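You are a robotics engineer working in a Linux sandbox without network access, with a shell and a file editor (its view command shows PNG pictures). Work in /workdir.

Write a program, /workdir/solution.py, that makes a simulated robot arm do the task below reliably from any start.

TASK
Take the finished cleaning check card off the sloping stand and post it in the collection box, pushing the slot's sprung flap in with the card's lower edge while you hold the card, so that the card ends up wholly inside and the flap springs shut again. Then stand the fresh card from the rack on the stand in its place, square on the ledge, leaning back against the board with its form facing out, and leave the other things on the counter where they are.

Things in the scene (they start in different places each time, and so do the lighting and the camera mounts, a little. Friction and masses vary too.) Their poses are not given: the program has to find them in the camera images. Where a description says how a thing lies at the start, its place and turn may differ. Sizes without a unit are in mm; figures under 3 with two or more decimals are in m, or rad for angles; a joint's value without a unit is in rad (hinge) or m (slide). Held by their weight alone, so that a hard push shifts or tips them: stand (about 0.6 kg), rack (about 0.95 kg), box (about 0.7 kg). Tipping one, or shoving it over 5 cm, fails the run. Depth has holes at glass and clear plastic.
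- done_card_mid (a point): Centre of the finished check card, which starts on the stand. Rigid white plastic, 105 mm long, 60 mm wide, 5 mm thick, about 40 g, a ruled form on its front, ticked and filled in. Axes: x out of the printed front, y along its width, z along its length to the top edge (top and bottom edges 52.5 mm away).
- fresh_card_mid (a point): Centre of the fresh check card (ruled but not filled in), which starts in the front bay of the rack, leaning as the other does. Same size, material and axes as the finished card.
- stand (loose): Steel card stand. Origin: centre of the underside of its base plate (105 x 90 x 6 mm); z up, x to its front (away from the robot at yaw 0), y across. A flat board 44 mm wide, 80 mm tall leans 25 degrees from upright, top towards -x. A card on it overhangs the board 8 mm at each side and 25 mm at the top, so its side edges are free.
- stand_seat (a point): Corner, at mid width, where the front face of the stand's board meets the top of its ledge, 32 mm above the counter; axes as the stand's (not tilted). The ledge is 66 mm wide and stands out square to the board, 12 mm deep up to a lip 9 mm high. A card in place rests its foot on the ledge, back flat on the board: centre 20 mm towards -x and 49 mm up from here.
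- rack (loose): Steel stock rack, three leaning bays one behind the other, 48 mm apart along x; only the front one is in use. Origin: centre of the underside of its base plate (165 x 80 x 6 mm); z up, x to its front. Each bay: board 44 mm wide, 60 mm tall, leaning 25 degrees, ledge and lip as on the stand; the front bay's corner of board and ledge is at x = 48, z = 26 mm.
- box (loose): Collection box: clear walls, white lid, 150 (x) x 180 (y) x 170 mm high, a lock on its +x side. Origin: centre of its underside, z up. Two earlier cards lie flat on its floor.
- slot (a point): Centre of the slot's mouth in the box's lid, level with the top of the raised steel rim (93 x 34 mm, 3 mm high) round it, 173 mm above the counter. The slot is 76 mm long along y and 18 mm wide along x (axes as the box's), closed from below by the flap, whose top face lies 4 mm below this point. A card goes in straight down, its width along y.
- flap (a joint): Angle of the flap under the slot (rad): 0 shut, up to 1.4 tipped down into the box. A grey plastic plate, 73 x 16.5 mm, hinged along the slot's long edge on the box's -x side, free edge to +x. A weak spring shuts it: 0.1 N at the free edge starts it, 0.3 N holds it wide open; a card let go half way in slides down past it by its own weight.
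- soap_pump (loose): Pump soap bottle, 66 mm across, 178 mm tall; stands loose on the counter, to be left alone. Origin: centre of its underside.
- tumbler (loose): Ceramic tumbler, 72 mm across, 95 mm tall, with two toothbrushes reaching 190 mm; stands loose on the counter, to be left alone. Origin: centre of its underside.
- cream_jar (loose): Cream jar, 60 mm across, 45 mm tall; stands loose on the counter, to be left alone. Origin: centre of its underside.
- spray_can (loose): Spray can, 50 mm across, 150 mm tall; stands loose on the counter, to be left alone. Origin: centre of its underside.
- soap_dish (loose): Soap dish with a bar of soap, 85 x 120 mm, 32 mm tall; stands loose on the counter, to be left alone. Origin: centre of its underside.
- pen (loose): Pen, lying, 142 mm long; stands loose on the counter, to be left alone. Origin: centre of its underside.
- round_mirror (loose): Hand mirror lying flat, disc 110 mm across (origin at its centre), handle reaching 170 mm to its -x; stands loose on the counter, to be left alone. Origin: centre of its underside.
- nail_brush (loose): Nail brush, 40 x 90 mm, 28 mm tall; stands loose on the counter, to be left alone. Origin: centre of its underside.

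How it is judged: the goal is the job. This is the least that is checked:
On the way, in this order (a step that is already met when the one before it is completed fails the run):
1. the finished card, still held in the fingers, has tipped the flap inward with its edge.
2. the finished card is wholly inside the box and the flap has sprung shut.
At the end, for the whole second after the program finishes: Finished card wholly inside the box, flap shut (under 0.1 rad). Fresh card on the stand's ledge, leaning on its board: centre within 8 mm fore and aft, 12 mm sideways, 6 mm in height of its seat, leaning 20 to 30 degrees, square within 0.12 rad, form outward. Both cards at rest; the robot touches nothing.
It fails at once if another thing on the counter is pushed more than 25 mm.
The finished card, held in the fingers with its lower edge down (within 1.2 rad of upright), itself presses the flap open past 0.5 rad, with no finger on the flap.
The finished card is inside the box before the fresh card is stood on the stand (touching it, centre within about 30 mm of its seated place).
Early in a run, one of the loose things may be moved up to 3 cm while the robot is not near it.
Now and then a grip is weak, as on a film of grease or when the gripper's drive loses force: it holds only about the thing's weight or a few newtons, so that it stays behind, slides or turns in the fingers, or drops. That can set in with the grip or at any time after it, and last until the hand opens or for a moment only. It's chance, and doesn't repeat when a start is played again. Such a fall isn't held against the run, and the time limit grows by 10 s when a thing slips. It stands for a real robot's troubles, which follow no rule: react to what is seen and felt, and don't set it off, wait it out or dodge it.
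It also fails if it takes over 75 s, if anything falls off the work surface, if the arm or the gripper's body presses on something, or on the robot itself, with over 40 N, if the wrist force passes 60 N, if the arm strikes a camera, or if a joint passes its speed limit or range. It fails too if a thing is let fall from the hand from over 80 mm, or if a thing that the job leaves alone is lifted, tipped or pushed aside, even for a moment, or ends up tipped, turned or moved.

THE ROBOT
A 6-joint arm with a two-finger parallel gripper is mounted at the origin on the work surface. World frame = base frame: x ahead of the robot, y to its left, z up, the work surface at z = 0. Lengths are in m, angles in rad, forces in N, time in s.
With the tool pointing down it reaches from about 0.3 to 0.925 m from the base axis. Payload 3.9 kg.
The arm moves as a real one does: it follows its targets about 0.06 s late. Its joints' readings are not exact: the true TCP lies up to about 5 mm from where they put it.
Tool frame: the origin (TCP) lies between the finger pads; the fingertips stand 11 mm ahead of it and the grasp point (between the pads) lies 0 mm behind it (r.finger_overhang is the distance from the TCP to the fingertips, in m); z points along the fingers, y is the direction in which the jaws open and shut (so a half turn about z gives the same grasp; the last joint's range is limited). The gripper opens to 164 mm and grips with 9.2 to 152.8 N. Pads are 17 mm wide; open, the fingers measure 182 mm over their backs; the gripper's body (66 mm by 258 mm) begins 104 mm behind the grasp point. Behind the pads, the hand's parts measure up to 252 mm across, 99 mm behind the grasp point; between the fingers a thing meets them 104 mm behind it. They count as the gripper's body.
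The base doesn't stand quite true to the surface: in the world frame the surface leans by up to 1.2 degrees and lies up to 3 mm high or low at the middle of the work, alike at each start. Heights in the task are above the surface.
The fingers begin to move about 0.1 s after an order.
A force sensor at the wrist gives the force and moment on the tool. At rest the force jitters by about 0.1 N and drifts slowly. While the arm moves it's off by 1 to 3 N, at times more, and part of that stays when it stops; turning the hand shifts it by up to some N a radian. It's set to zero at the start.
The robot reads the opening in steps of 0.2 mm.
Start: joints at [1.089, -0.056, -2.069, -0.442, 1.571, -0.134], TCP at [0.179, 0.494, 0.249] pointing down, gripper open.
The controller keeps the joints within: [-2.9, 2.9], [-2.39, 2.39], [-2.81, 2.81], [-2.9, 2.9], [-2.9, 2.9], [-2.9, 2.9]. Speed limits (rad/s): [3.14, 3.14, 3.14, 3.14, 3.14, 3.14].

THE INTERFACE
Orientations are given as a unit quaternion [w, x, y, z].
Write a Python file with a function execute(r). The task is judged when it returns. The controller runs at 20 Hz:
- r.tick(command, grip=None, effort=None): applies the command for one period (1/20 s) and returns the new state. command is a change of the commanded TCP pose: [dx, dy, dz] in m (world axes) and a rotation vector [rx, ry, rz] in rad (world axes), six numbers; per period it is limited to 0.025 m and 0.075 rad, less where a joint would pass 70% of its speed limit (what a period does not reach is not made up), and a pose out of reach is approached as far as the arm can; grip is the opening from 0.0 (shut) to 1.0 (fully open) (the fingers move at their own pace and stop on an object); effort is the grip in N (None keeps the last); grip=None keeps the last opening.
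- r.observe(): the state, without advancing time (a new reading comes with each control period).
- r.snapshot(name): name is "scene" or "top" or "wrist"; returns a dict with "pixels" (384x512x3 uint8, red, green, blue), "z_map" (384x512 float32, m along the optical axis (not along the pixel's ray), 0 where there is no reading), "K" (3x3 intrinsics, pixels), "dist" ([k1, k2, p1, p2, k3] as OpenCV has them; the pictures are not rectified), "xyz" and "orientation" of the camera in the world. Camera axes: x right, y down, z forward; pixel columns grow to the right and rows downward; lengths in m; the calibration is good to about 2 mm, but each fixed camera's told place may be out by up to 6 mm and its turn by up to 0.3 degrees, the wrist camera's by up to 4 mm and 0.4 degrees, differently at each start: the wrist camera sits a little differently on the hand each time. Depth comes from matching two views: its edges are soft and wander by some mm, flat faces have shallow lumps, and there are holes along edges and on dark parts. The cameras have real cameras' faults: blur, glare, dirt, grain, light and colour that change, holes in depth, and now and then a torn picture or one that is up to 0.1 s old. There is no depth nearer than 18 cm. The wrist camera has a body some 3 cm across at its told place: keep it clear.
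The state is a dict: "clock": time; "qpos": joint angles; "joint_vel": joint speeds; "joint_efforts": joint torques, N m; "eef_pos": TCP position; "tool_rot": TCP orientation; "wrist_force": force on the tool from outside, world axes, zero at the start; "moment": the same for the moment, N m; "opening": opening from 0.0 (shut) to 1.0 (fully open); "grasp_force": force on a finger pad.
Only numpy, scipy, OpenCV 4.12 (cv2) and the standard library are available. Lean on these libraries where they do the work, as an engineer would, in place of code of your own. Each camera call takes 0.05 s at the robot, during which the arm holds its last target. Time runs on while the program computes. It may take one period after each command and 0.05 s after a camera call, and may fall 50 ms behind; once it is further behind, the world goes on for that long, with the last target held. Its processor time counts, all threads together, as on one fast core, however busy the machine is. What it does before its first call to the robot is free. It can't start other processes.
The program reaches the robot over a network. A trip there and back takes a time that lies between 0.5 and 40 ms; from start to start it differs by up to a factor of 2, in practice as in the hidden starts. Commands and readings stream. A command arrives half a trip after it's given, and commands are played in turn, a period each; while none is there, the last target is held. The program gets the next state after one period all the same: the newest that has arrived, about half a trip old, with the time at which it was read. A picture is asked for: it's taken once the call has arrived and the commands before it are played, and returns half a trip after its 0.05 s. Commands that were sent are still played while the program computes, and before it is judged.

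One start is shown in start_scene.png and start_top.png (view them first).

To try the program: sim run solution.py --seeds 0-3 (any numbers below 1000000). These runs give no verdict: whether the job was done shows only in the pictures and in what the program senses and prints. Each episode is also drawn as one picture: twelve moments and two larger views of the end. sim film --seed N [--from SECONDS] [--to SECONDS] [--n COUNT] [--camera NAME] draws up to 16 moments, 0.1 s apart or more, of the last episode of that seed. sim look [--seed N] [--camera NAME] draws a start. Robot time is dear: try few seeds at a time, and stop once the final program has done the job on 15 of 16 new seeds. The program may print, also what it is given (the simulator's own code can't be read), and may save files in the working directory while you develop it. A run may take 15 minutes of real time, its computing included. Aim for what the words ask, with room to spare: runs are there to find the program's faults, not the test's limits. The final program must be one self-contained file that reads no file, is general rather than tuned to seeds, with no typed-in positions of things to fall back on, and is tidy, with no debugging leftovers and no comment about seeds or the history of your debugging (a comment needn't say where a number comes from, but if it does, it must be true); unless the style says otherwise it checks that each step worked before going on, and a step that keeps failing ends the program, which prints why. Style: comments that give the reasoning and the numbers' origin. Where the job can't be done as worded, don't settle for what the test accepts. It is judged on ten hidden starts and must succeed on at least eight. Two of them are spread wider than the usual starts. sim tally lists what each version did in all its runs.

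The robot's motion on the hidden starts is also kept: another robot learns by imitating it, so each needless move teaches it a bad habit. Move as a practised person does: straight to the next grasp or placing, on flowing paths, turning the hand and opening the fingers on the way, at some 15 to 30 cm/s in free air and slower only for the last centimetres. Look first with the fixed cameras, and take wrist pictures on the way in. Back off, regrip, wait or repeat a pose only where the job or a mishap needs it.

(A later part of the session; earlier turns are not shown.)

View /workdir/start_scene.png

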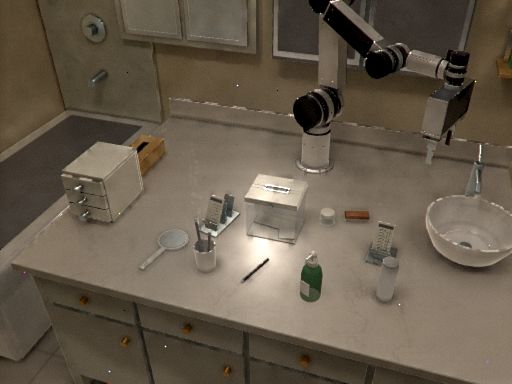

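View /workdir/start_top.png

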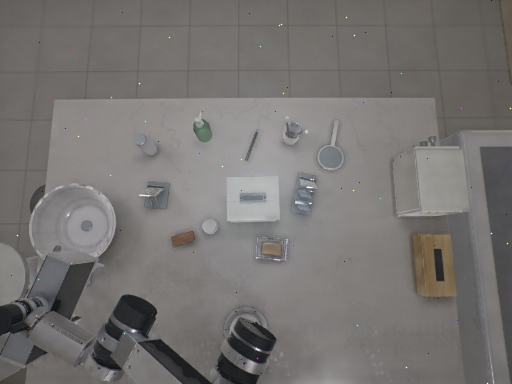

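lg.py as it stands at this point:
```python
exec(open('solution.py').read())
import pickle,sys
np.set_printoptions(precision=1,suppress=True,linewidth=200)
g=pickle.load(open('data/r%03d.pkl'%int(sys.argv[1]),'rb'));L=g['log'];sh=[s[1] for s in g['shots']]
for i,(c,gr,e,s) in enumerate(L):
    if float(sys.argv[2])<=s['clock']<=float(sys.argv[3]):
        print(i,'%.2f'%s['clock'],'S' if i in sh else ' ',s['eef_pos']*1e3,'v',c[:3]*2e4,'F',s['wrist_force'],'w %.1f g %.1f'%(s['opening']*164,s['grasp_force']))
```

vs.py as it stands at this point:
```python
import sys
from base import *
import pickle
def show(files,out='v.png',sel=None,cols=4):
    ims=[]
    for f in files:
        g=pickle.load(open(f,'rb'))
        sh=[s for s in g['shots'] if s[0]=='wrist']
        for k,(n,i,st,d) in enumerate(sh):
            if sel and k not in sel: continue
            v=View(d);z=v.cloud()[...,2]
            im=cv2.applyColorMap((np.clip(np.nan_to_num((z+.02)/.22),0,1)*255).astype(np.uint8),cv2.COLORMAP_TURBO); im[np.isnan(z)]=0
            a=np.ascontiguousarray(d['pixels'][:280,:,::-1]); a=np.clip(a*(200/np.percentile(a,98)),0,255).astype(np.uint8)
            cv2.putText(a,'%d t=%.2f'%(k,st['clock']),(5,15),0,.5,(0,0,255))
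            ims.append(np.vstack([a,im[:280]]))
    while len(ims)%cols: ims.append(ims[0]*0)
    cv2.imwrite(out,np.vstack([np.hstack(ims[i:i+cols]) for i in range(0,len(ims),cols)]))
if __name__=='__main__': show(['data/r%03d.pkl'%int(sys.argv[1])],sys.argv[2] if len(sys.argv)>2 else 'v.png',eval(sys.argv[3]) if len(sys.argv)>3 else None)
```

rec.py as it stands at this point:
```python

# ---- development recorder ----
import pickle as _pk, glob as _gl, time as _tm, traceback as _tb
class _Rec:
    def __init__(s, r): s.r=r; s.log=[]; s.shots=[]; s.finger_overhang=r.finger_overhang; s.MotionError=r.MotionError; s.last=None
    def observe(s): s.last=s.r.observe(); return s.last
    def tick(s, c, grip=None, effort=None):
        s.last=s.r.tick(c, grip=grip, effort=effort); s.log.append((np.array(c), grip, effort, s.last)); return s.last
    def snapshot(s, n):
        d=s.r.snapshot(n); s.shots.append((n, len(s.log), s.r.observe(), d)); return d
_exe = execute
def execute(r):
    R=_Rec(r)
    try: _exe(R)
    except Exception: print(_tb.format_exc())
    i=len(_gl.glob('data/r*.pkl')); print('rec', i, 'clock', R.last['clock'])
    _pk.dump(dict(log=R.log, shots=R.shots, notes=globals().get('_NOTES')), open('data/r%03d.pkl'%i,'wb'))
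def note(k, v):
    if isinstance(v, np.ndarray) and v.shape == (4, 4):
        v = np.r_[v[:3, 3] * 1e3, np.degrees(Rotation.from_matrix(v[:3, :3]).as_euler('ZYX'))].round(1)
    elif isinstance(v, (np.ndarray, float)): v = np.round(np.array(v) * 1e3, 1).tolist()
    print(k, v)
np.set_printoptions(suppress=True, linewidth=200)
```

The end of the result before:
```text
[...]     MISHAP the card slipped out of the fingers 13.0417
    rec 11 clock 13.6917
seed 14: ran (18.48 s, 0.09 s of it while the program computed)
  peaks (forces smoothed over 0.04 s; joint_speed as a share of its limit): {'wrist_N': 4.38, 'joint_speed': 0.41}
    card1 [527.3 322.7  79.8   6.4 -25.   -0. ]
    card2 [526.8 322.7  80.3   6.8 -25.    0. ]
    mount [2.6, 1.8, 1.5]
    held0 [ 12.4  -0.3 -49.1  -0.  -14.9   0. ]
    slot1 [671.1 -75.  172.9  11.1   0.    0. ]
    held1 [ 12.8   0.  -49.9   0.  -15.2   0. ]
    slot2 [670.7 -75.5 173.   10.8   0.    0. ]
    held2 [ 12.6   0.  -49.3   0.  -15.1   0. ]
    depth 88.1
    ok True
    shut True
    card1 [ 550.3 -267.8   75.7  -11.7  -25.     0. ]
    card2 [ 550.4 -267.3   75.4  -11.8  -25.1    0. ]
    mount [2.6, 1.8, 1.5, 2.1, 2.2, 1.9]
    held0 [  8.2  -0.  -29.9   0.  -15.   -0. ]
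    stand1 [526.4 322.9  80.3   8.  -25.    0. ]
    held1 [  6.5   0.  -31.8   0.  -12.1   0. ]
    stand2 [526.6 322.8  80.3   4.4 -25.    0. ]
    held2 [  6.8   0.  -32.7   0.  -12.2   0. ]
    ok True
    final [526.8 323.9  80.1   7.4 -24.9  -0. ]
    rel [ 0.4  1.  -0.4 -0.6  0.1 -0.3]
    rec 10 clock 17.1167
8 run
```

```bash
cd /workdir; python3 lg.py 8 6.6 7.9; python3 lg.py 4 6.3 7.3;python3 lg.py 4 15.4 16.4;  python3 lg.py 11 11 13.3; python3 vs.py 8 v.png; sim film --seed 13 --from 12.4 --to 13.9 --n 12
```

View /workdir/v.png

```text
121 6.60   [524.1 111.9 268. ] v [ -2.6  -0.  -86.3] F [-0.4  0.7  0.7] w 59.6 g 25.0
122 6.65   [524.  112.  263.9] v [ -2.5   0.1 -99.4] F [-0.   0.7  1. ] w 59.6 g 25.0
123 6.70   [523.9 112.  259.2] v [  -2.4    0.3 -109.7] F [ 0.3  0.4 -0.3] w 59.6 g 25.0
124 6.75   [523.7 112.  253.8] v [  -2.3    0.3 -115.3] F [-0.1  0.6  1.5] w 59.6 g 25.0
125 6.80   [523.5 112.  248.1] v [  -2.3    0.4 -116.9] F [ 0.4  0.2 -0.9] w 59.6 g 25.0
126 6.85   [523.4 112.  242.2] v [  -2.3    0.4 -116.9] F [-0.   0.5  0.1] w 59.6 g 25.0
127 6.90   [523.2 112.  236.3] v [  -2.3    0.4 -116.9] F [ 0.9 -0.6  0.6] w 59.6 g 25.0
128 6.95   [523.1 112.  230.4] v [  -2.3    0.4 -116.9] F [ 0.9 -0.1  0.1] w 59.6 g 25.0
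129 7.00   [523.  112.  224.6] v [  -2.3    0.4 -116.9] F [0.3 0.3 0.3] w 59.6 g 25.0
130 7.05   [522.9 112.  218.8] v [  -2.3    0.4 -116.9] F [0.  0.4 0.2] w 59.6 g 25.0
131 7.10   [522.7 111.9 212.9] v [  -2.3    0.4 -114.9] F [-0.6 -0.4  0.4] w 59.6 g 25.0
132 7.15   [522.6 111.9 207.1] v [  -2.1    0.3 -107.8] F [0.1 0.4 0.3] w 59.6 g 25.0
133 7.20   [522.5 111.9 201.6] v [ -1.9   0.3 -95. ] F [ 0.2 -0.1 -0.4] w 59.6 g 25.0
134 7.25   [522.3 111.9 196.7] v [ -1.6   0.2 -78.4] F [ 0.8  0.5 -0.4] w 59.6 g 25.0
135 7.30   [522.2 112.  192.5] v [ -1.2   0.2 -60.8] F [-0.2 -0.6 -0.9] w 59.6 g 25.0
136 7.35   [522.1 112.  189.2] v [ -0.9   0.1 -44.3] F [ 0.1  0.1 -1.8] w 59.6 g 25.0
137 7.40   [522.5 112.1 187.2] v [ -0.6   0.1 -30.6] F [3.6 3.8 2.2] w 59.6 g 27.8
138 7.45   [523.1 112.4 186.4] v [ 5.7 -2.2 48.2] F [-1.6 -0.1 10.8] w 59.5 g 49.8
139 7.50   [523.1 112.4 186.5] v [0. 0. 0.] F [ 1.  -0.1  5.7] w 59.5 g 47.7
140 7.55   [522.9 112.4 186.6] v [0. 0. 0.] F [ 1.1 -0.   5.6] w 60.7 g 25.2
141 7.60   [522.9 112.4 186.6] v [0. 0. 0.] F [ 1.3 -0.1  5.6] w 60.8 g 25.1
142 7.65   [522.9 112.4 186.6] v [0. 0. 0.] F [ 1.5 -0.   5.5] w 61.0 g 25.1
143 7.70   [522.9 112.4 186.6] v [0. 0. 0.] F [ 1.5 -0.1  5.5] w 61.0 g 25.1
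144 7.75   [522.9 112.4 186.6] v [0. 0. 0.] F [ 1.5 -0.1  5.6] w 61.0 g 25.1
145 7.80   [522.9 112.4 186.6] v [0. 0. 0.] F [1.4 0.1 5.5] w 61.0 g 25.1
146 7.85   [522.9 112.4 186.6] v [0. 0. 0.] F [1.5 0.1 5.2] w 61.0 g 25.1
147 7.90   [522.9 112.4 186.6] v [0. 0. 0.] F [1.3 0.  5.4] w 61.0 g 25.1
114 6.30   [523.2   1.9 270.6] v [ -1.1  -0.7 -85.8] F [-0.   1.6  1. ] w 59.5 g 25.0
115 6.35   [523.3   1.9 266.6] v [ -1.4  -0.3 -99.3] F [0.7 2.1 0.7] w 59.5 g 25.0
116 6.40   [523.2   1.8 261.9] v [  -1.6    0.  -109.7] F [0.4 0.8 0.4] w 59.5 g 25.0
117 6.45   [523.1   1.8 256.6] v [  -1.7    0.2 -115.5] F [0.5 1.4 0.6] w 59.5 g 25.0
118 6.50   [523.    1.8 250.8] v [  -1.7    0.3 -117.1] F [0.6 0.5 0.3] w 59.5 g 25.0
119 6.55   [522.8   1.8 244.9] v [  -1.7    0.3 -117.1] F [ 0.5  0.8 -0.3] w 59.5 g 25.0
120 6.60   [522.7   1.8 239. ] v [  -1.7    0.3 -117.1] F [0.4 1.1 0.1] w 59.5 g 25.0
121 6.65   [522.6   1.8 233.1] v [  -1.7    0.3 -117.1] F [-0.3  1.1  0.4] w 59.5 g 25.0
122 6.70   [522.5   1.8 227.3] v [  -1.7    0.3 -117.1] F [ 0.6  1.3 -1. ] w 59.5 g 25.0
123 6.75   [522.4   1.9 221.4] v [  -1.7    0.3 -117.1] F [0.4 1.6 0.1] w 59.5 g 25.0
124 6.80   [522.3   1.9 215.6] v [  -1.7    0.3 -115.1] F [-0.2  1.3 -0.1] w 59.5 g 25.0
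125 6.85   [522.2   1.9 209.8] v [  -1.6    0.2 -108. ] F [-0.7  0.9 -0.2] w 59.5 g 25.0
126 6.90   [522.    1.9 204.3] v [ -1.4   0.2 -95.2] F [-0.1  1.2 -0.2] w 59.5 g 25.0
127 6.95   [521.9   1.9 199.3] v [ -1.2   0.2 -78.6] F [-0.1  1.5 -0. ] w 59.5 g 25.0
128 7.00   [521.8   1.9 195.1] v [ -0.9   0.1 -60.9] F [ 0.3  1.6 -0.6] w 59.5 g 25.0
129 7.05   [521.7   1.9 191.8] v [ -0.7   0.1 -44.4] F [ 0.5  2.  -1.3] w 59.5 g 25.0
130 7.10   [521.7   1.8 189.3] v [ -0.5   0.1 -30.6] F [-0.1  2.  -0.8] w 59.5 g 25.0
131 7.15   [521.8   1.8 187.7] v [ -0.3   0.  -20. ] F [-0.7  0.5  2.3] w 59.5 g 28.2
132 7.20   [522.1   1.8 187. ] v [ -0.2   0.  -11.4] F [-3.7  3.  10.4] w 59.5 g 34.7
133 7.25   [522.6   1.8 186.9] v [11.   2.  27.5] F [-2.8  1.5 10.2] w 59.5 g 35.8
134 7.30   [522.6   1.8 187. ] v [0. 0. 0.] F [-2.6  1.5 10. ] w 59.5 g 35.6
290 15.43   [537.7 187.5 142.5] v [ 24.2  -6.  -86.1] F [-0.8  1.6 -1.1] w 59.6 g 25.0
291 15.48   [538.8 187.3 137.9] v [ 24.5  -5.9 -78.7] F [-0.5  2.1 -0.4] w 59.6 g 25.0
292 15.53   [540.1 186.9 133.7] v [ 24.4  -5.7 -73.9] F [-0.4  2.3 -0.2] w 59.6 g 25.0
293 15.58   [541.3 186.5 129.8] v [ 23.5  -5.2 -69.9] F [-0.5  2.4 -0.5] w 59.6 g 25.0
294 15.63   [542.4 186.1 126.1] v [ 21.7  -4.3 -64.9] F [0.  1.6 0.1] w 59.6 g 25.0
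295 15.68   [543.4 185.8 122.6] v [ 19.3  -3.2 -58.3] F [ 0.4  2.  -0.8] w 59.6 g 25.0
296 15.73   [544.3 185.5 119.3] v [ 16.6  -2.  -50.6] F [-0.1  0.9 -0.9] w 59.6 g 25.0
297 15.78   [545.1 185.3 116.5] v [ 13.5  -1.1 -41.6] F [ 0.5  0.5 -1.1] w 59.6 g 25.0
298 15.83   [545.7 185.2 114.2] v [ 10.2  -0.5 -31.6] F [-0.2  0.8 -0.8] w 59.6 g 25.0
299 15.88   [546.3 185.1 112.4] v [  6.9  -0.2 -21.6] F [ 0.4  0.8 -0.8] w 59.6 g 25.0
300 15.93   [546.6 185.  111.1] v [  3.9  -0.1 -12.3] F [ 0.1  1.4 -1.2] w 59.6 g 25.0
301 15.98   [547.1 185.  110.6] v [ 1.6 -0.1 -5.1] F [-0.7  1.1  2.5] w 59.6 g 25.0
302 16.03   [547.3 185.1 110.5] v [ 0.4 -0.  -1.1] F [-2.   1.1  5. ] w 59.6 g 25.0
303 16.08   [547.4 185.1 110.5] v [ 8.4  1.  16.9] F [-1.4  0.9  4.2] w 59.6 g 25.0
304 16.13   [547.4 185.1 110.5] v [0. 0. 0.] F [-1.4  1.2  4.3] w 59.6 g 25.0
305 16.18   [547.4 185.  110.4] v [0. 0. 0.] F [-0.7  1.2 -1.4] w 62.0 g 0.0
306 16.23   [547.4 185.  110.4] v [0. 0. 0.] F [-0.5  0.9 -1. ] w 67.8 g 0.0
307 16.28   [547.4 185.  110.4] v [0. 0. 0.] F [-0.5  1.1 -0.9] w 74.6 g 0.0
308 16.33   [547.4 185.  110.4] v [-0.6  0.   4.8] F [-0.2  1.2 -0.3] w 80.6 g 0.0
309 16.38   [547.2 184.9 110.4] v [-2.8  0.1 21.9] F [ 0.1  1.2 -0.7] w 82.8 g 0.0
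207 11.03   [397.3 402.  211.2] v [  14.4   12.3 -115.8] F [-0.1  1.9  1.7] w 83.9 g 0.0
208 11.07   [398.  402.8 205.9] v [  16.1    7.9 -119.4] F [-0.4  1.6  1.2] w 83.9 g 0.0
209 11.12   [398.7 403.2 199.8] v [  14.    10.4 -120.1] F [0.2 0.3 0.3] w 83.9 g 0.0
210 11.18   [399.3 403.6 193.6] v [  11.9   13.  -120.8] F [ 1.4 -0.3 -0. ] w 83.9 g 0.0
211 11.22   [400.  404.1 187.5] v [  10.3   14.9 -121.3] F [1.5 0.7 0. ] w 83.9 g 0.0
212 11.28   [400.7 404.7 181.4] v [   9.4   16.  -121.7] F [1.1 0.7 1. ] w 83.9 g 0.0
213 11.32   [401.2 405.5 175.3] v [   9.2   16.3 -121.7] F [1.  0.4 0.5] w 83.9 g 0.0
214 11.44 S [401.5 406.2 166.1] v [   9.7   16.  -120.5] F [0.2 0.1 2.3] w 83.9 g 0.0
215 11.49   [402.4 407.2 162.9] v [  11.4   15.  -116.1] F [0.4 1.  1.8] w 83.9 g 0.0
216 11.54   [403.  408.  157.6] v [  14.6   13.2 -108.2] F [ 0.9  0.3 -0. ] w 83.9 g 0.0
217 11.59   [403.5 408.5 151.8] v [ 18.7  10.9 -98. ] F [ 0.2  0.9 -0.7] w 83.9 g 0.0
218 11.64   [404.2 409.  146.5] v [ 22.7   8.6 -87.7] F [ 0.3  0.2 -1.3] w 83.9 g 0.0
219 11.69   [405.1 409.6 141.8] v [ 25.9   6.8 -79.8] F [ 0.4 -0.3 -0.3] w 83.9 g 0.0
220 11.74   [406.1 410.2 137.6] v [ 27.6   5.8 -75.4] F [ 0.3  1.  -0.3] w 83.9 g 0.0
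221 11.79   [407.4 410.6 133.7] v [ 28.1   5.6 -74.2] F [0.5 0.8 0.7] w 83.9 g 0.0
222 11.84   [408.8 410.9 129.8] v [ 28.1   5.6 -74.2] F [ 0.7  0.7 -0.1] w 83.9 g 0.0
223 11.89   [410.2 411.  126. ] v [ 28.1   5.6 -74.2] F [ 1.1  0.2 -0.4] w 83.9 g 0.0
224 11.94   [411.7 411.2 122.1] v [ 27.4   5.4 -72.3] F [1.5 0.4 0.3] w 83.9 g 0.0
225 11.99   [413.1 411.3 118.4] v [ 24.8   4.9 -65.4] F [ 1.6  0.  -0.8] w 83.9 g 0.0
226 12.04   [414.4 411.4 114.9] v [ 20.1   4.  -53.1] F [ 0.8 -0.2 -1.3] w 83.9 g 0.0
227 12.09   [415.5 411.5 111.9] v [ 14.1   2.8 -37.1] F [ 0.6  0.3 -1. ] w 83.9 g 0.0
228 12.14   [416.3 411.5 109.7] v [  8.    1.6 -21.1] F [ 0.8  0.5 -0.8] w 83.9 g 0.0
229 12.19   [416.8 411.5 108.3] v [ 3.3  0.7 -8.7] F [ 0.8  0.6 -0.3] w 83.9 g 0.0
230 12.24   [417.1 411.6 107.7] v [ 0.7  0.1 -1.9] F [ 0.5  0.9 -0.2] w 83.9 g 0.0
231 12.29   [417.2 411.6 107.6] v [0. 0. 0.] F [ 0.7  0.9 -0.1] w 81.6 g 0.0
232 12.34   [417.2 411.6 107.6] v [0. 0. 0.] F [0.8 0.9 0.1] w 76.0 g 0.0
233 12.39   [417.3 411.6 107.6] v [0. 0. 0.] F [0.4 0.9 0.3] w 69.0 g 0.0
234 12.44   [417.2 411.7 107.6] v [0. 0. 0.] F [0.5 0.9 0.2] w 61.9 g 0.5
235 12.49   [417.3 411.6 107.6] v [0. 0. 0.] F [0.4 0.5 0.6] w 59.6 g 25.0
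236 12.54   [417.3 411.6 107.6] v [0. 0. 0.] F [0.  0.7 0.7] w 59.6 g 25.0
237 12.59   [417.3 411.6 107.6] v [-1.1 -0.2  3.3] F [0.3 0.7 0.6] w 59.6 g 25.0
238 12.64   [417.3 411.6 107.6] v [-5.  -0.9 14.9] F [ 0.8  0.9 -0.9] w 59.6 g 25.0
239 12.69   [417.1 411.5 108. ] v [-12.1  -2.2  36.1] F [ 0.6  0.9 -1. ] w 59.8 g 7.8
240 12.74   [416.7 411.1 109.3] v [-20.   -3.6  67.2] F [ 0.9  1.1 -1.3] w 60.0 g 1.5
241 12.79   [415.6 410.6 112. ] v [-24.9  -4.3 108. ] F [ 1.2  1.1 -1.7] w 60.0 g 1.0
242 12.84   [414.  409.9 116.2] v [-24.2  -3.6 153.4] F [ 1.1  1.2 -2.3] w 60.0 g 0.9
243 12.89   [412.5 409.6 122.8] v [-18.1  -1.8 196.6] F [ 0.6  0.6 -2.5] w 60.0 g 0.9
244 12.94   [411.5 409.5 131.8] v [ -9.2   0.5 231.3] F [ 0.8  1.2 -1.2] w 60.0 g 0.9
245 12.99   [411.  409.6 142.8] v [ -1.4   2.4 255.7] F [ 0.4  1.4 -1.2] w 57.9 g 0.0
246 13.04   [410.9 409.8 155.3] v [  2.9   3.4 269.1] F [ 0.1 -0.5  0.1] w 43.7 g 0.0
247 13.09   [411.1 410.1 168.6] v [  4.1   3.2 271.5] F [ 1.1 -0.7  0.4] w 28.7 g 0.0
248 13.14   [411.4 410.3 182.3] v [  3.8   1.8 266.6] F [ 0.3 -0.   0.3] w 13.8 g 0.0
249 13.19   [411.6 410.5 195.8] v [  3.3  -0.5 257.8] F [-0.8 -0.4  1.3] w 13.9 g 0.0
250 13.24   [411.7 410.7 208.9] v [  2.6  -3.3 246.3] F [0.1 0.2 0.6] w 19.7 g 0.0
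251 13.29   [411.7 410.8 221.4] v [  1.8  -6.  234.8] F [-0.7  1.   1.1] w 26.5 g 0.0
picture: /workdir/pics/part_0_13.png
```

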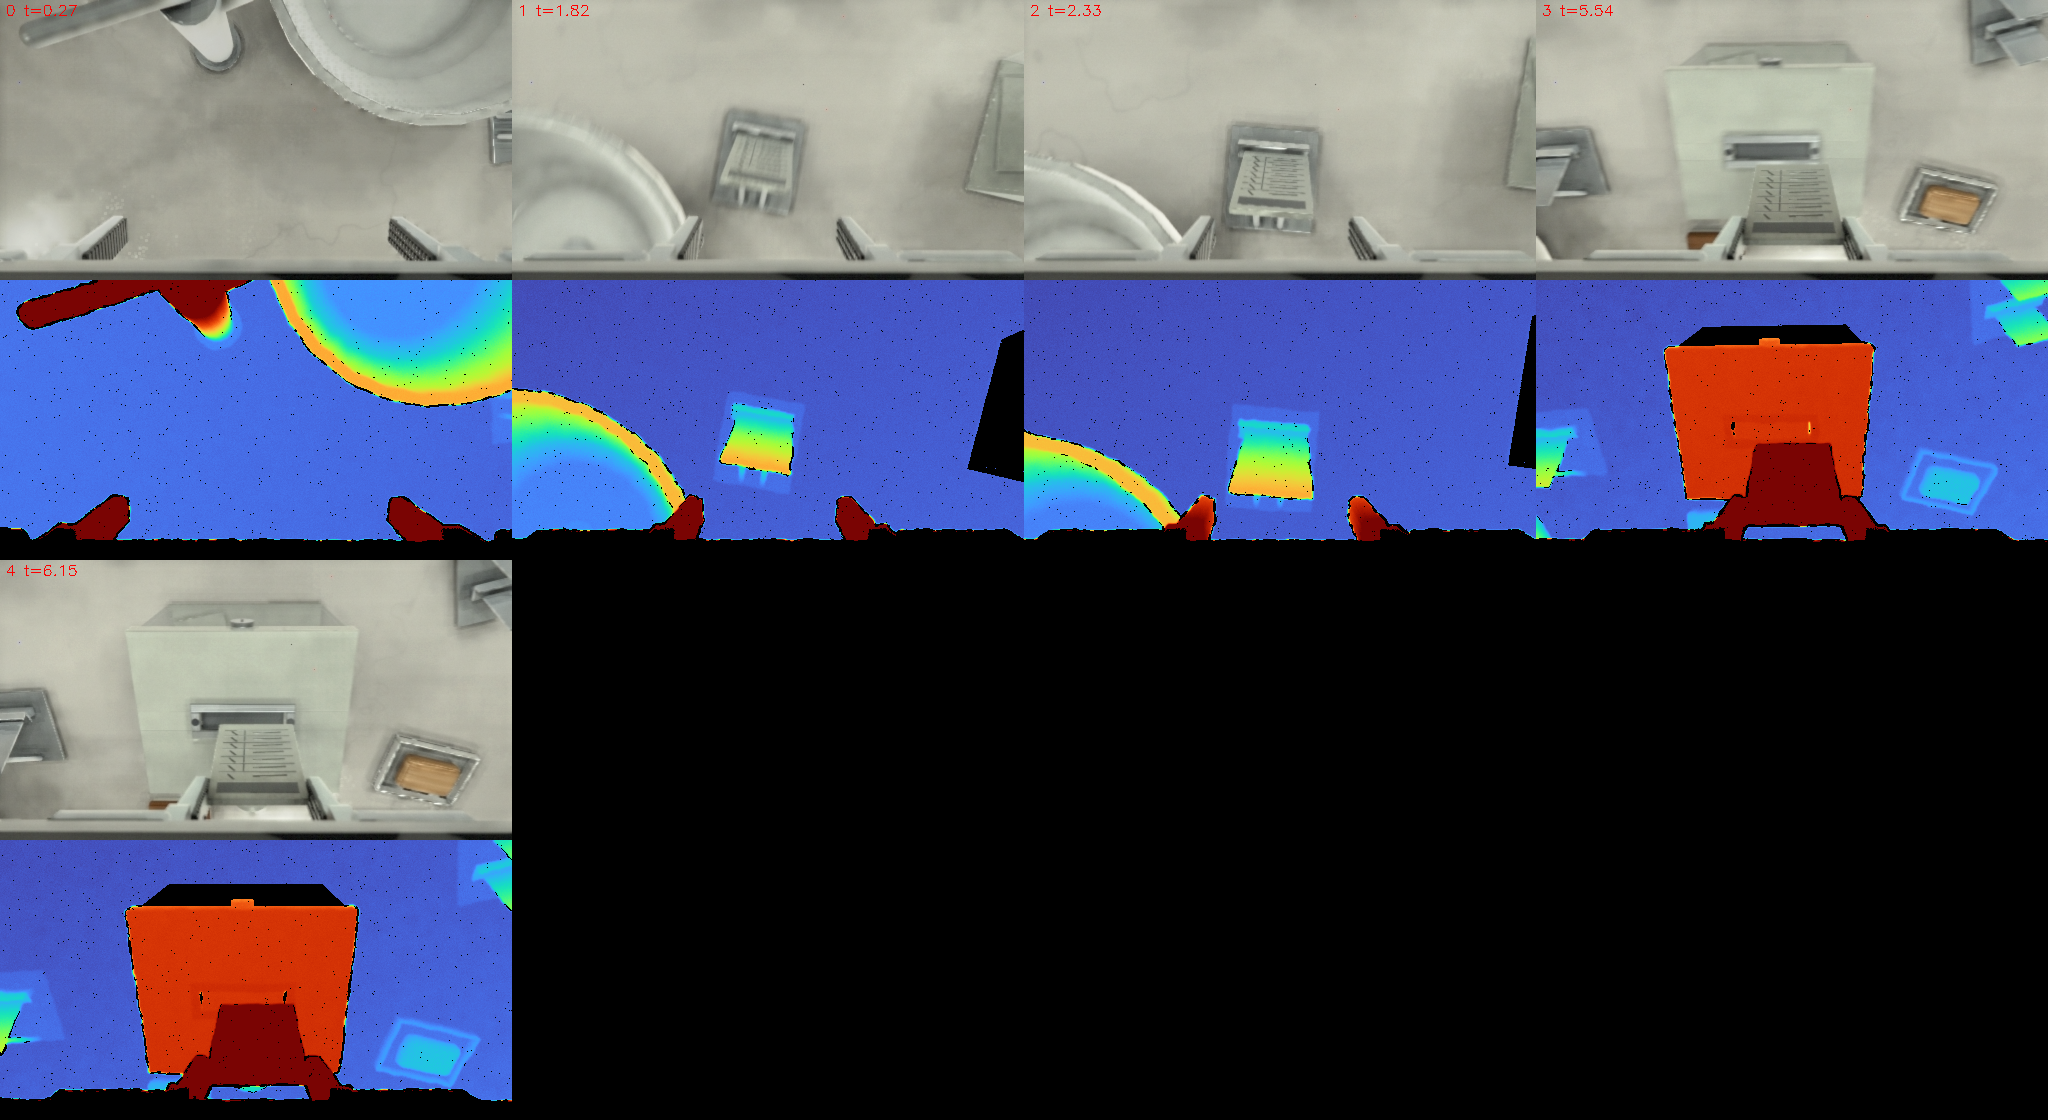

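View /workdir/pics/part_0_13.png

```bash
cd /workdir; python3 lg.py 10 10 16 | awk 'NR%3==0' | cut -c1-130; cat > t7.py <<'E'
exec(open('solution.py').read())
import pickle,glob
np.set_printoptions(precision=1,suppress=True,linewidth=200)
def zs(view,opening):
    e=finger_error(view,opening)
    if e is None: return None
    half=opening/2;cols=[];c2=[];tips=[]
    P=view.cloud()
    for side in(1,-1):
        uv,depth=view.project([(PAD_HALF_W+e[0]-d,side*half+e[1],-TIP+0.002) for d in(0.002,0.014)])
        u,(v0,v1)=round(uv[:,0].mean()),uv[:,1].astype(int)
        z=view.z[v0:v1+1,u-7:u+8]
        f=np.where(z==0,.5,z<depth.mean()+0.02).sum(1).mean()
        cols.append(u+side*(f-7.5))
        g=np.diff(view.shot['pixels'][v0+2:v1-2,u-6:u+7].mean((0,2)))*side
        g=g[::side]; ok=[k for k in range(1,11) if g[k]>=g[k-1] and g[k]>=g[k+1] and g[k]>0.3*g[1:-1].max()]
        k=ok[-1] if ok else 5; w=g[k-1:k+2].clip(1e-6); c2.append(u+side*(k-5.5+(w[2]-w[0])/w.sum()))
    d0=depth.mean()+0.002
    return np.array([e[2],d0-view.K[0,0]*opening/(c2[1]-c2[0]),d0-view.K[0,0]*opening/(cols[1]-cols[0])])*1e3
for f in sorted(glob.glob('data/r*.pkl'))[2:]:
    g=pickle.load(open(f,'rb'));sh=[s for s in g['shots'] if s[0]=='wrist']
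    st=sh[0][2];M=inv(quat_pose(st['eef_pos'],st['tool_rot'])@FLIP)@View(sh[0][3]).T
    r=[zs(View(s[3],M),s[2]['opening']*.164) for s in sh if s[2]['opening']>.5]
    r=np.array([x for x in r if x is not None]);print(f);print(r.T)
E
python3 t7.py
```

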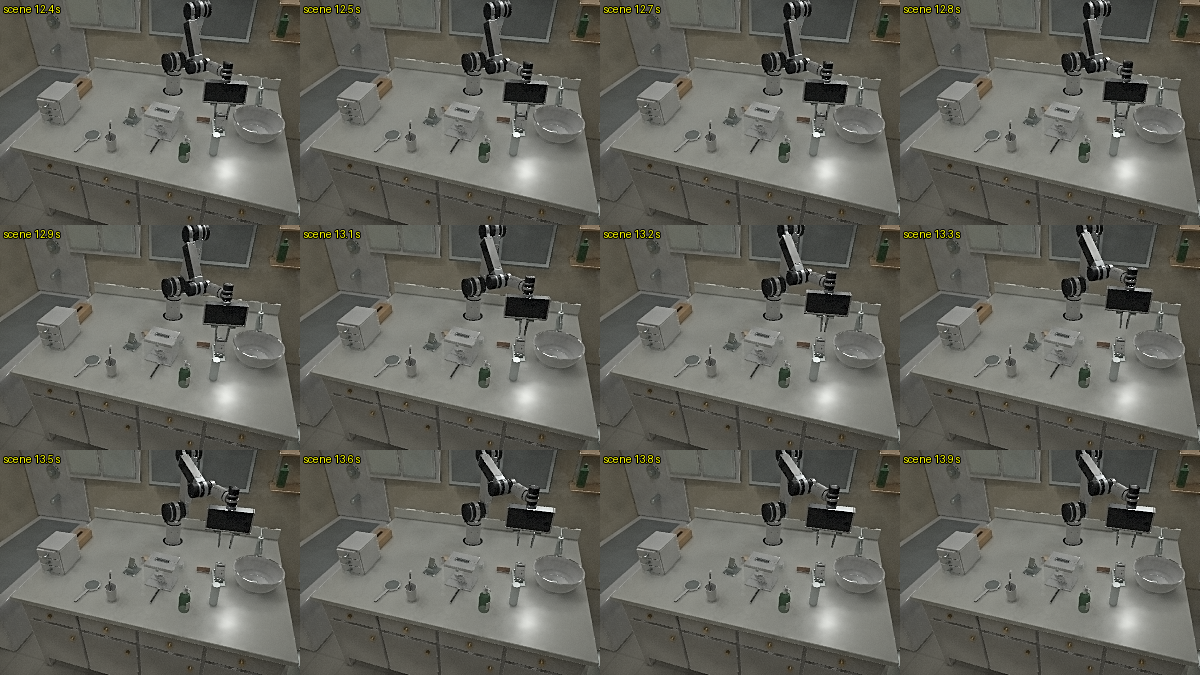

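```text
188 10.18 S [ 519.2 -260.3  160.2] v [  34.3  -17.2 -113.8] F [-1.6  1.1  1.2] w 83.9 g 0.0
191 10.33   [ 524.  -262.5  146.3] v [ 31.4 -11.  -94.8] F [ 0.5  0.1 -0.8] w 83.9 g 0.0
194 10.48   [ 528.  -264.4  132.2] v [ 28.5  -4.9 -75.8] F [-0.3  0.1 -0.6] w 83.9 g 0.0
197 10.63   [ 532.1 -264.8  120.4] v [ 28.3  -4.5 -74.7] F [-0.2  0.5  0.2] w 83.9 g 0.0
200 10.78   [ 535.6 -264.5  108.8] v [ 20.3  -3.2 -53.5] F [-0.2  0.9 -0.9] w 83.9 g 0.0
203 10.93   [ 538.2 -264.7  102.5] v [ 3.3 -0.5 -8.8] F [ 0.5  0.7 -0.4] w 83.9 g 0.0
206 11.08   [ 538.9 -265.1  102.1] v [0. 0. 0.] F [0.  0.6 0.2] w 76.0 g 0.0
209 11.23   [ 539.  -265.3  102.2] v [0. 0. 0.] F [-0.2  0.5 -0.6] w 59.6 g 25.0
212 11.38   [ 539.  -265.3  102.2] v [-4.9  1.  15. ] F [ 0.1  0.4 -1.2] w 59.6 g 25.0
215 11.53   [ 537.6 -264.5  107. ] v [-24.2   4.2 108.1] F [-0.3 -0.2 -2. ] w 59.6 g 25.0
218 11.68   [ 533.9 -263.9  127.4] v [ -8.4  -1.8 230.8] F [-0.1  0.7 -1.8] w 59.6 g 24.9
221 11.83   [ 533.6 -264.7  164.1] v [  4.6  -4.6 271.9] F [ 0.5 -0.1 -1.5] w 59.6 g 25.0
224 11.98   [ 534.3 -264.9  205.2] v [  1.8  28.5 265.8] F [-0.1 -0.9  0.3] w 59.6 g 25.0
227 12.13   [ 534.  -257.8  243.8] v [ -8.7 140.6 207.9] F [-0.5 -2.  -0. ] w 59.6 g 25.0
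230 12.28   [ 532.7 -232.7  271.2] v [-19.3 241.   85.3] F [ 0.7 -0.6  1.8] w 59.6 g 25.0
233 12.43   [ 530.5 -195.8  282.4] v [-22.5 265.6  11.7] F [ 1.3  0.1 -0.3] w 59.6 g 25.0
236 12.58   [ 526.9 -155.7  283.3] v [-22.7 266.7   2.5] F [ 0.5 -0.2  0.3] w 59.6 g 25.0
239 12.73   [ 523.5 -115.5  283.6] v [-22.6 266.7   2.5] F [ 1.   1.8 -1.1] w 59.6 g 25.0
242 12.88   [520.1 -75.5 284. ] v [-22.5 266.7   2.5] F [ 1.1  1.3 -1. ] w 59.6 g 25.0
245 13.03   [516.8 -35.4 284.4] v [-22.5 266.8   2.5] F [-1.   0.9 -1.2] w 59.6 g 25.0
248 13.18   [513.5   4.7 284.8] v [-22.4 266.8   2.5] F [0.6 1.5 0.6] w 59.6 g 25.0
251 13.33   [509.9  44.8 284.8] v [-22.3 266.8   2.5] F [ 0.3 -1.2 -1.4] w 59.6 g 25.0
254 13.48   [505.8  84.8 284.9] v [-22.3 266.9   2.5] F [-0.6 -0.1 -1.4] w 59.6 g 25.0
257 13.63   [502.5 124.9 285.3] v [-22.2 266.9   2.5] F [-0.2  0.3  0.4] w 59.6 g 25.0
260 13.78   [499.2 164.9 285.7] v [-22.1 266.9   2.5] F [ 0.  0. -1.] w 59.6 g 25.0
263 13.93   [495.9 204.9 286.1] v [-22.1 267.    1.5] F [ 0.   0.5 -0.5] w 59.6 g 25.0
266 14.08   [492.4 244.8 285.7] v [-22.1 263.5 -23.8] F [ 0.7  0.7 -0.3] w 59.6 g 25.0
269 14.23   [489.3 283.1 279.1] v [ -17.8  205.6 -125.4] F [0.9 2.7 1.2] w 59.6 g 25.0
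272 14.38   [488.1 309.5 259.1] v [   8.8   63.2 -169.2] F [ 0.1  3.  -0.4] w 59.6 g 25.0
275 14.60   [490.5 316.5 235. ] v [  28.5    5.5 -121.5] F [-0.3  0.1  1.3] w 59.6 g 25.0
278 14.75   [494.1 317.6 217.1] v [  24.7    3.7 -117.5] F [-0.5 -0.2 -0.3] w 59.6 g 25.0
281 14.90   [497.8 318.  199.4] v [  22.5    3.4 -117.4] F [-0.1  0.7 -0.5] w 59.6 g 25.0
284 15.05   [501.3 318.5 181.8] v [  22.5    3.4 -117.4] F [-0.4 -1.   0.7] w 59.6 g 25.0
287 15.27   [504.9 319.1 163.8] v [  22.9    3.5 -111.9] F [0.  0.7 1.9] w 59.6 g 25.0
290 15.42   [507.9 319.7 147.9] v [ 25.2   4.  -84. ] F [-0.2 -0.1 -0.2] w 59.6 g 25.0
293 15.57   [512.1 319.9 135.9] v [ 24.7   4.  -67.5] F [-0.2 -0.6 -0.3] w 59.6 g 25.0
296 15.72   [515.6 320.1 126.2] v [ 16.9   2.8 -49.9] F [-0.8  0.  -1.2] w 59.6 g 25.0
299 15.87   [517.5 320.5 119.3] v [  6.8   1.1 -21.6] F [-0.4  0.3 -1.1] w 59.6 g 25.0
data/r002.pkl
[[  1.    2.5   2.2   2.6   3.1   3.    2.2]
 [  1.1   2.8   2.4   3.2   3.7  -4.8   2.5]
 [  1.6   0.5   0.4 -26.3   0.4  -0.2   0.8]]
data/r003.pkl
[[  4.6   3.8   3.7   8.    4.    3.9   3.9]
 [  4.7   3.9   3.9   8.2   4.2   4.    3.9]
 [  3.9   4.3   4.9 -28.4   3.9   4.4   3.4]]
data/r004.pkl
[[  2.6   7.5   5.9  10.6   2.1   1.7   6. ]
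 [  2.9   1.5   6.   11.1   2.3   1.8   6.3]
 [  2.    2.2   0.2 -25.8   0.6   1.7   2.2]]
data/r005.pkl
[[  0.1  -0.1  -1.5   6.8  -0.1  -0.2  -1.6]
 [ -0.2  -1.6  -1.6   8.2  -1.4  -1.5  -1.6]
 [ -0.7  -0.4   0.2 -24.1   1.8   0.6  -0.3]]
data/r006.pkl
[[  2.9   2.9   2.9   2.9   3.1   2.9   2.8]
 [  3.    3.3   3.2   3.2   3.3   3.2   3.1]
 [  2.5   4.4   3.8 -28.    3.2   4.7   4.9]]
data/r007.pkl
[[  3.    2.8   2.4   7.9   2.9   2.5   2.3]
 [  2.9   3.1   2.9   2.5   3.1   2.8   2.7]
 [  2.3   1.7   2.2 -27.6   1.    0.2   1.1]]
data/r008.pkl
[[ 0.6  7.   6.9]
 [ 0.6  7.7  7.6]
 [-0.5  2.   1.1]]
data/r009.pkl
[[  4.2   4.7   4.6   5.3   4.7   4.6   3.4]
 [  4.3   4.9   4.6   5.5   4.8   4.7   4.3]
 [  4.1   6.4   5.4 -26.2   4.    4.4   7.1]]
data/r010.pkl
[[  2.6   1.8   1.5   2.1   2.2   1.9   1.5]
 [  2.5   1.8   1.5   2.1   2.2   1.8   1.4]
 [  2.8   2.4   2.8 -28.2   2.5   1.6   2.1]]
data/r011.pkl
[[  3.8   3.2   2.8   3.6   3.5   2.9   1.1]
 [  3.8   3.4   3.   -6.5   3.8   3.1   1.3]
 [  4.    3.3   3.1 -28.6   3.1   4.8  -0.5]]
```

```bash
cd /workdir; cat > t8.py <<'E'
exec(open('solution.py').read())
import pickle,glob
ims=[]
for f in sorted(glob.glob('data/r*.pkl'))[2:]:
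    g=pickle.load(open(f,'rb'));sh=g['shots']
    vs=[View(s[3]) for s in sh[:2]];pl=[counter_coords(v) for v in vs]
    for v,p in zip(vs,pl): v.T=inv(pose(p[:3],*p[3:]))@v.T
    p=np.mean(pl,0);W=pose(p[:3],*p[3:]);slot=find_lid(vs[0]); c=find_cards(*vs,slot)
    v=View(sh[4][3]);v.T=inv(W)@v.T;T=fit_seated_card(v,c[0])
    zs=np.arange(60,-61,-.5)/1e3;ys=np.arange(-35,36,.5)/1e3
    uv,_=v.project(apply(T,grid([HALF_T],ys,zs)));uv=uv.reshape(len(ys),len(zs),2).transpose(1,0,2).astype(np.float32)
    im=cv2.remap(v.shot['pixels'],uv[...,0],uv[...,1],1);ims.append(im)
    pr=im[:,30:110].mean((1,2));print((pr[10:70:4]/np.median(pr[30:200])).round(2))
print(zs[10:70:4]*1e3)
cv2.imwrite('v.png',np.hstack(ims)[...,::-1])
E
python3 t8.py
```

View /workdir/v.png

```text
[1.13 1.2  1.19 1.13 1.04 0.81 0.72 0.71 0.71 0.73 0.87 1.08 1.11 1.06
 0.97]
[1.   1.04 1.06 1.03 0.96 0.8  0.71 0.7  0.68 0.71 0.85 1.01 1.04 1.01
 0.96]
[1.17 1.13 1.11 1.08 1.   0.84 0.74 0.74 0.74 0.76 0.88 1.04 1.09 1.05
 1.  ]
[1.03 1.07 1.14 1.1  1.04 0.86 0.71 0.68 0.68 0.7  0.79 0.98 1.07 1.05
 0.99]
[1.09 1.08 1.04 1.04 1.02 0.9  0.76 0.73 0.73 0.74 0.81 1.   1.05 1.02
 0.94]
[1.29 1.24 1.17 1.1  0.99 0.78 0.67 0.66 0.66 0.7  0.86 1.05 1.1  1.05
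 0.99]
[1.11 1.14 1.17 1.12 1.05 0.81 0.7  0.69 0.7  0.72 0.86 1.07 1.11 1.07
 0.99]
[2.3  2.1  1.62 1.28 1.16 0.87 0.61 0.57 0.58 0.59 0.74 1.06 1.23 1.2
 1.09]
[1.06 1.07 1.09 1.08 1.01 0.86 0.72 0.67 0.67 0.7  0.82 0.99 1.06 1.02
 0.96]
[1.08 1.11 1.15 1.12 1.05 0.84 0.68 0.66 0.66 0.68 0.81 1.04 1.12 1.08
 0.99]
[55. 53. 51. 49. 47. 45. 43. 41. 39. 37. 35. 33. 31. 29. 27.]
```

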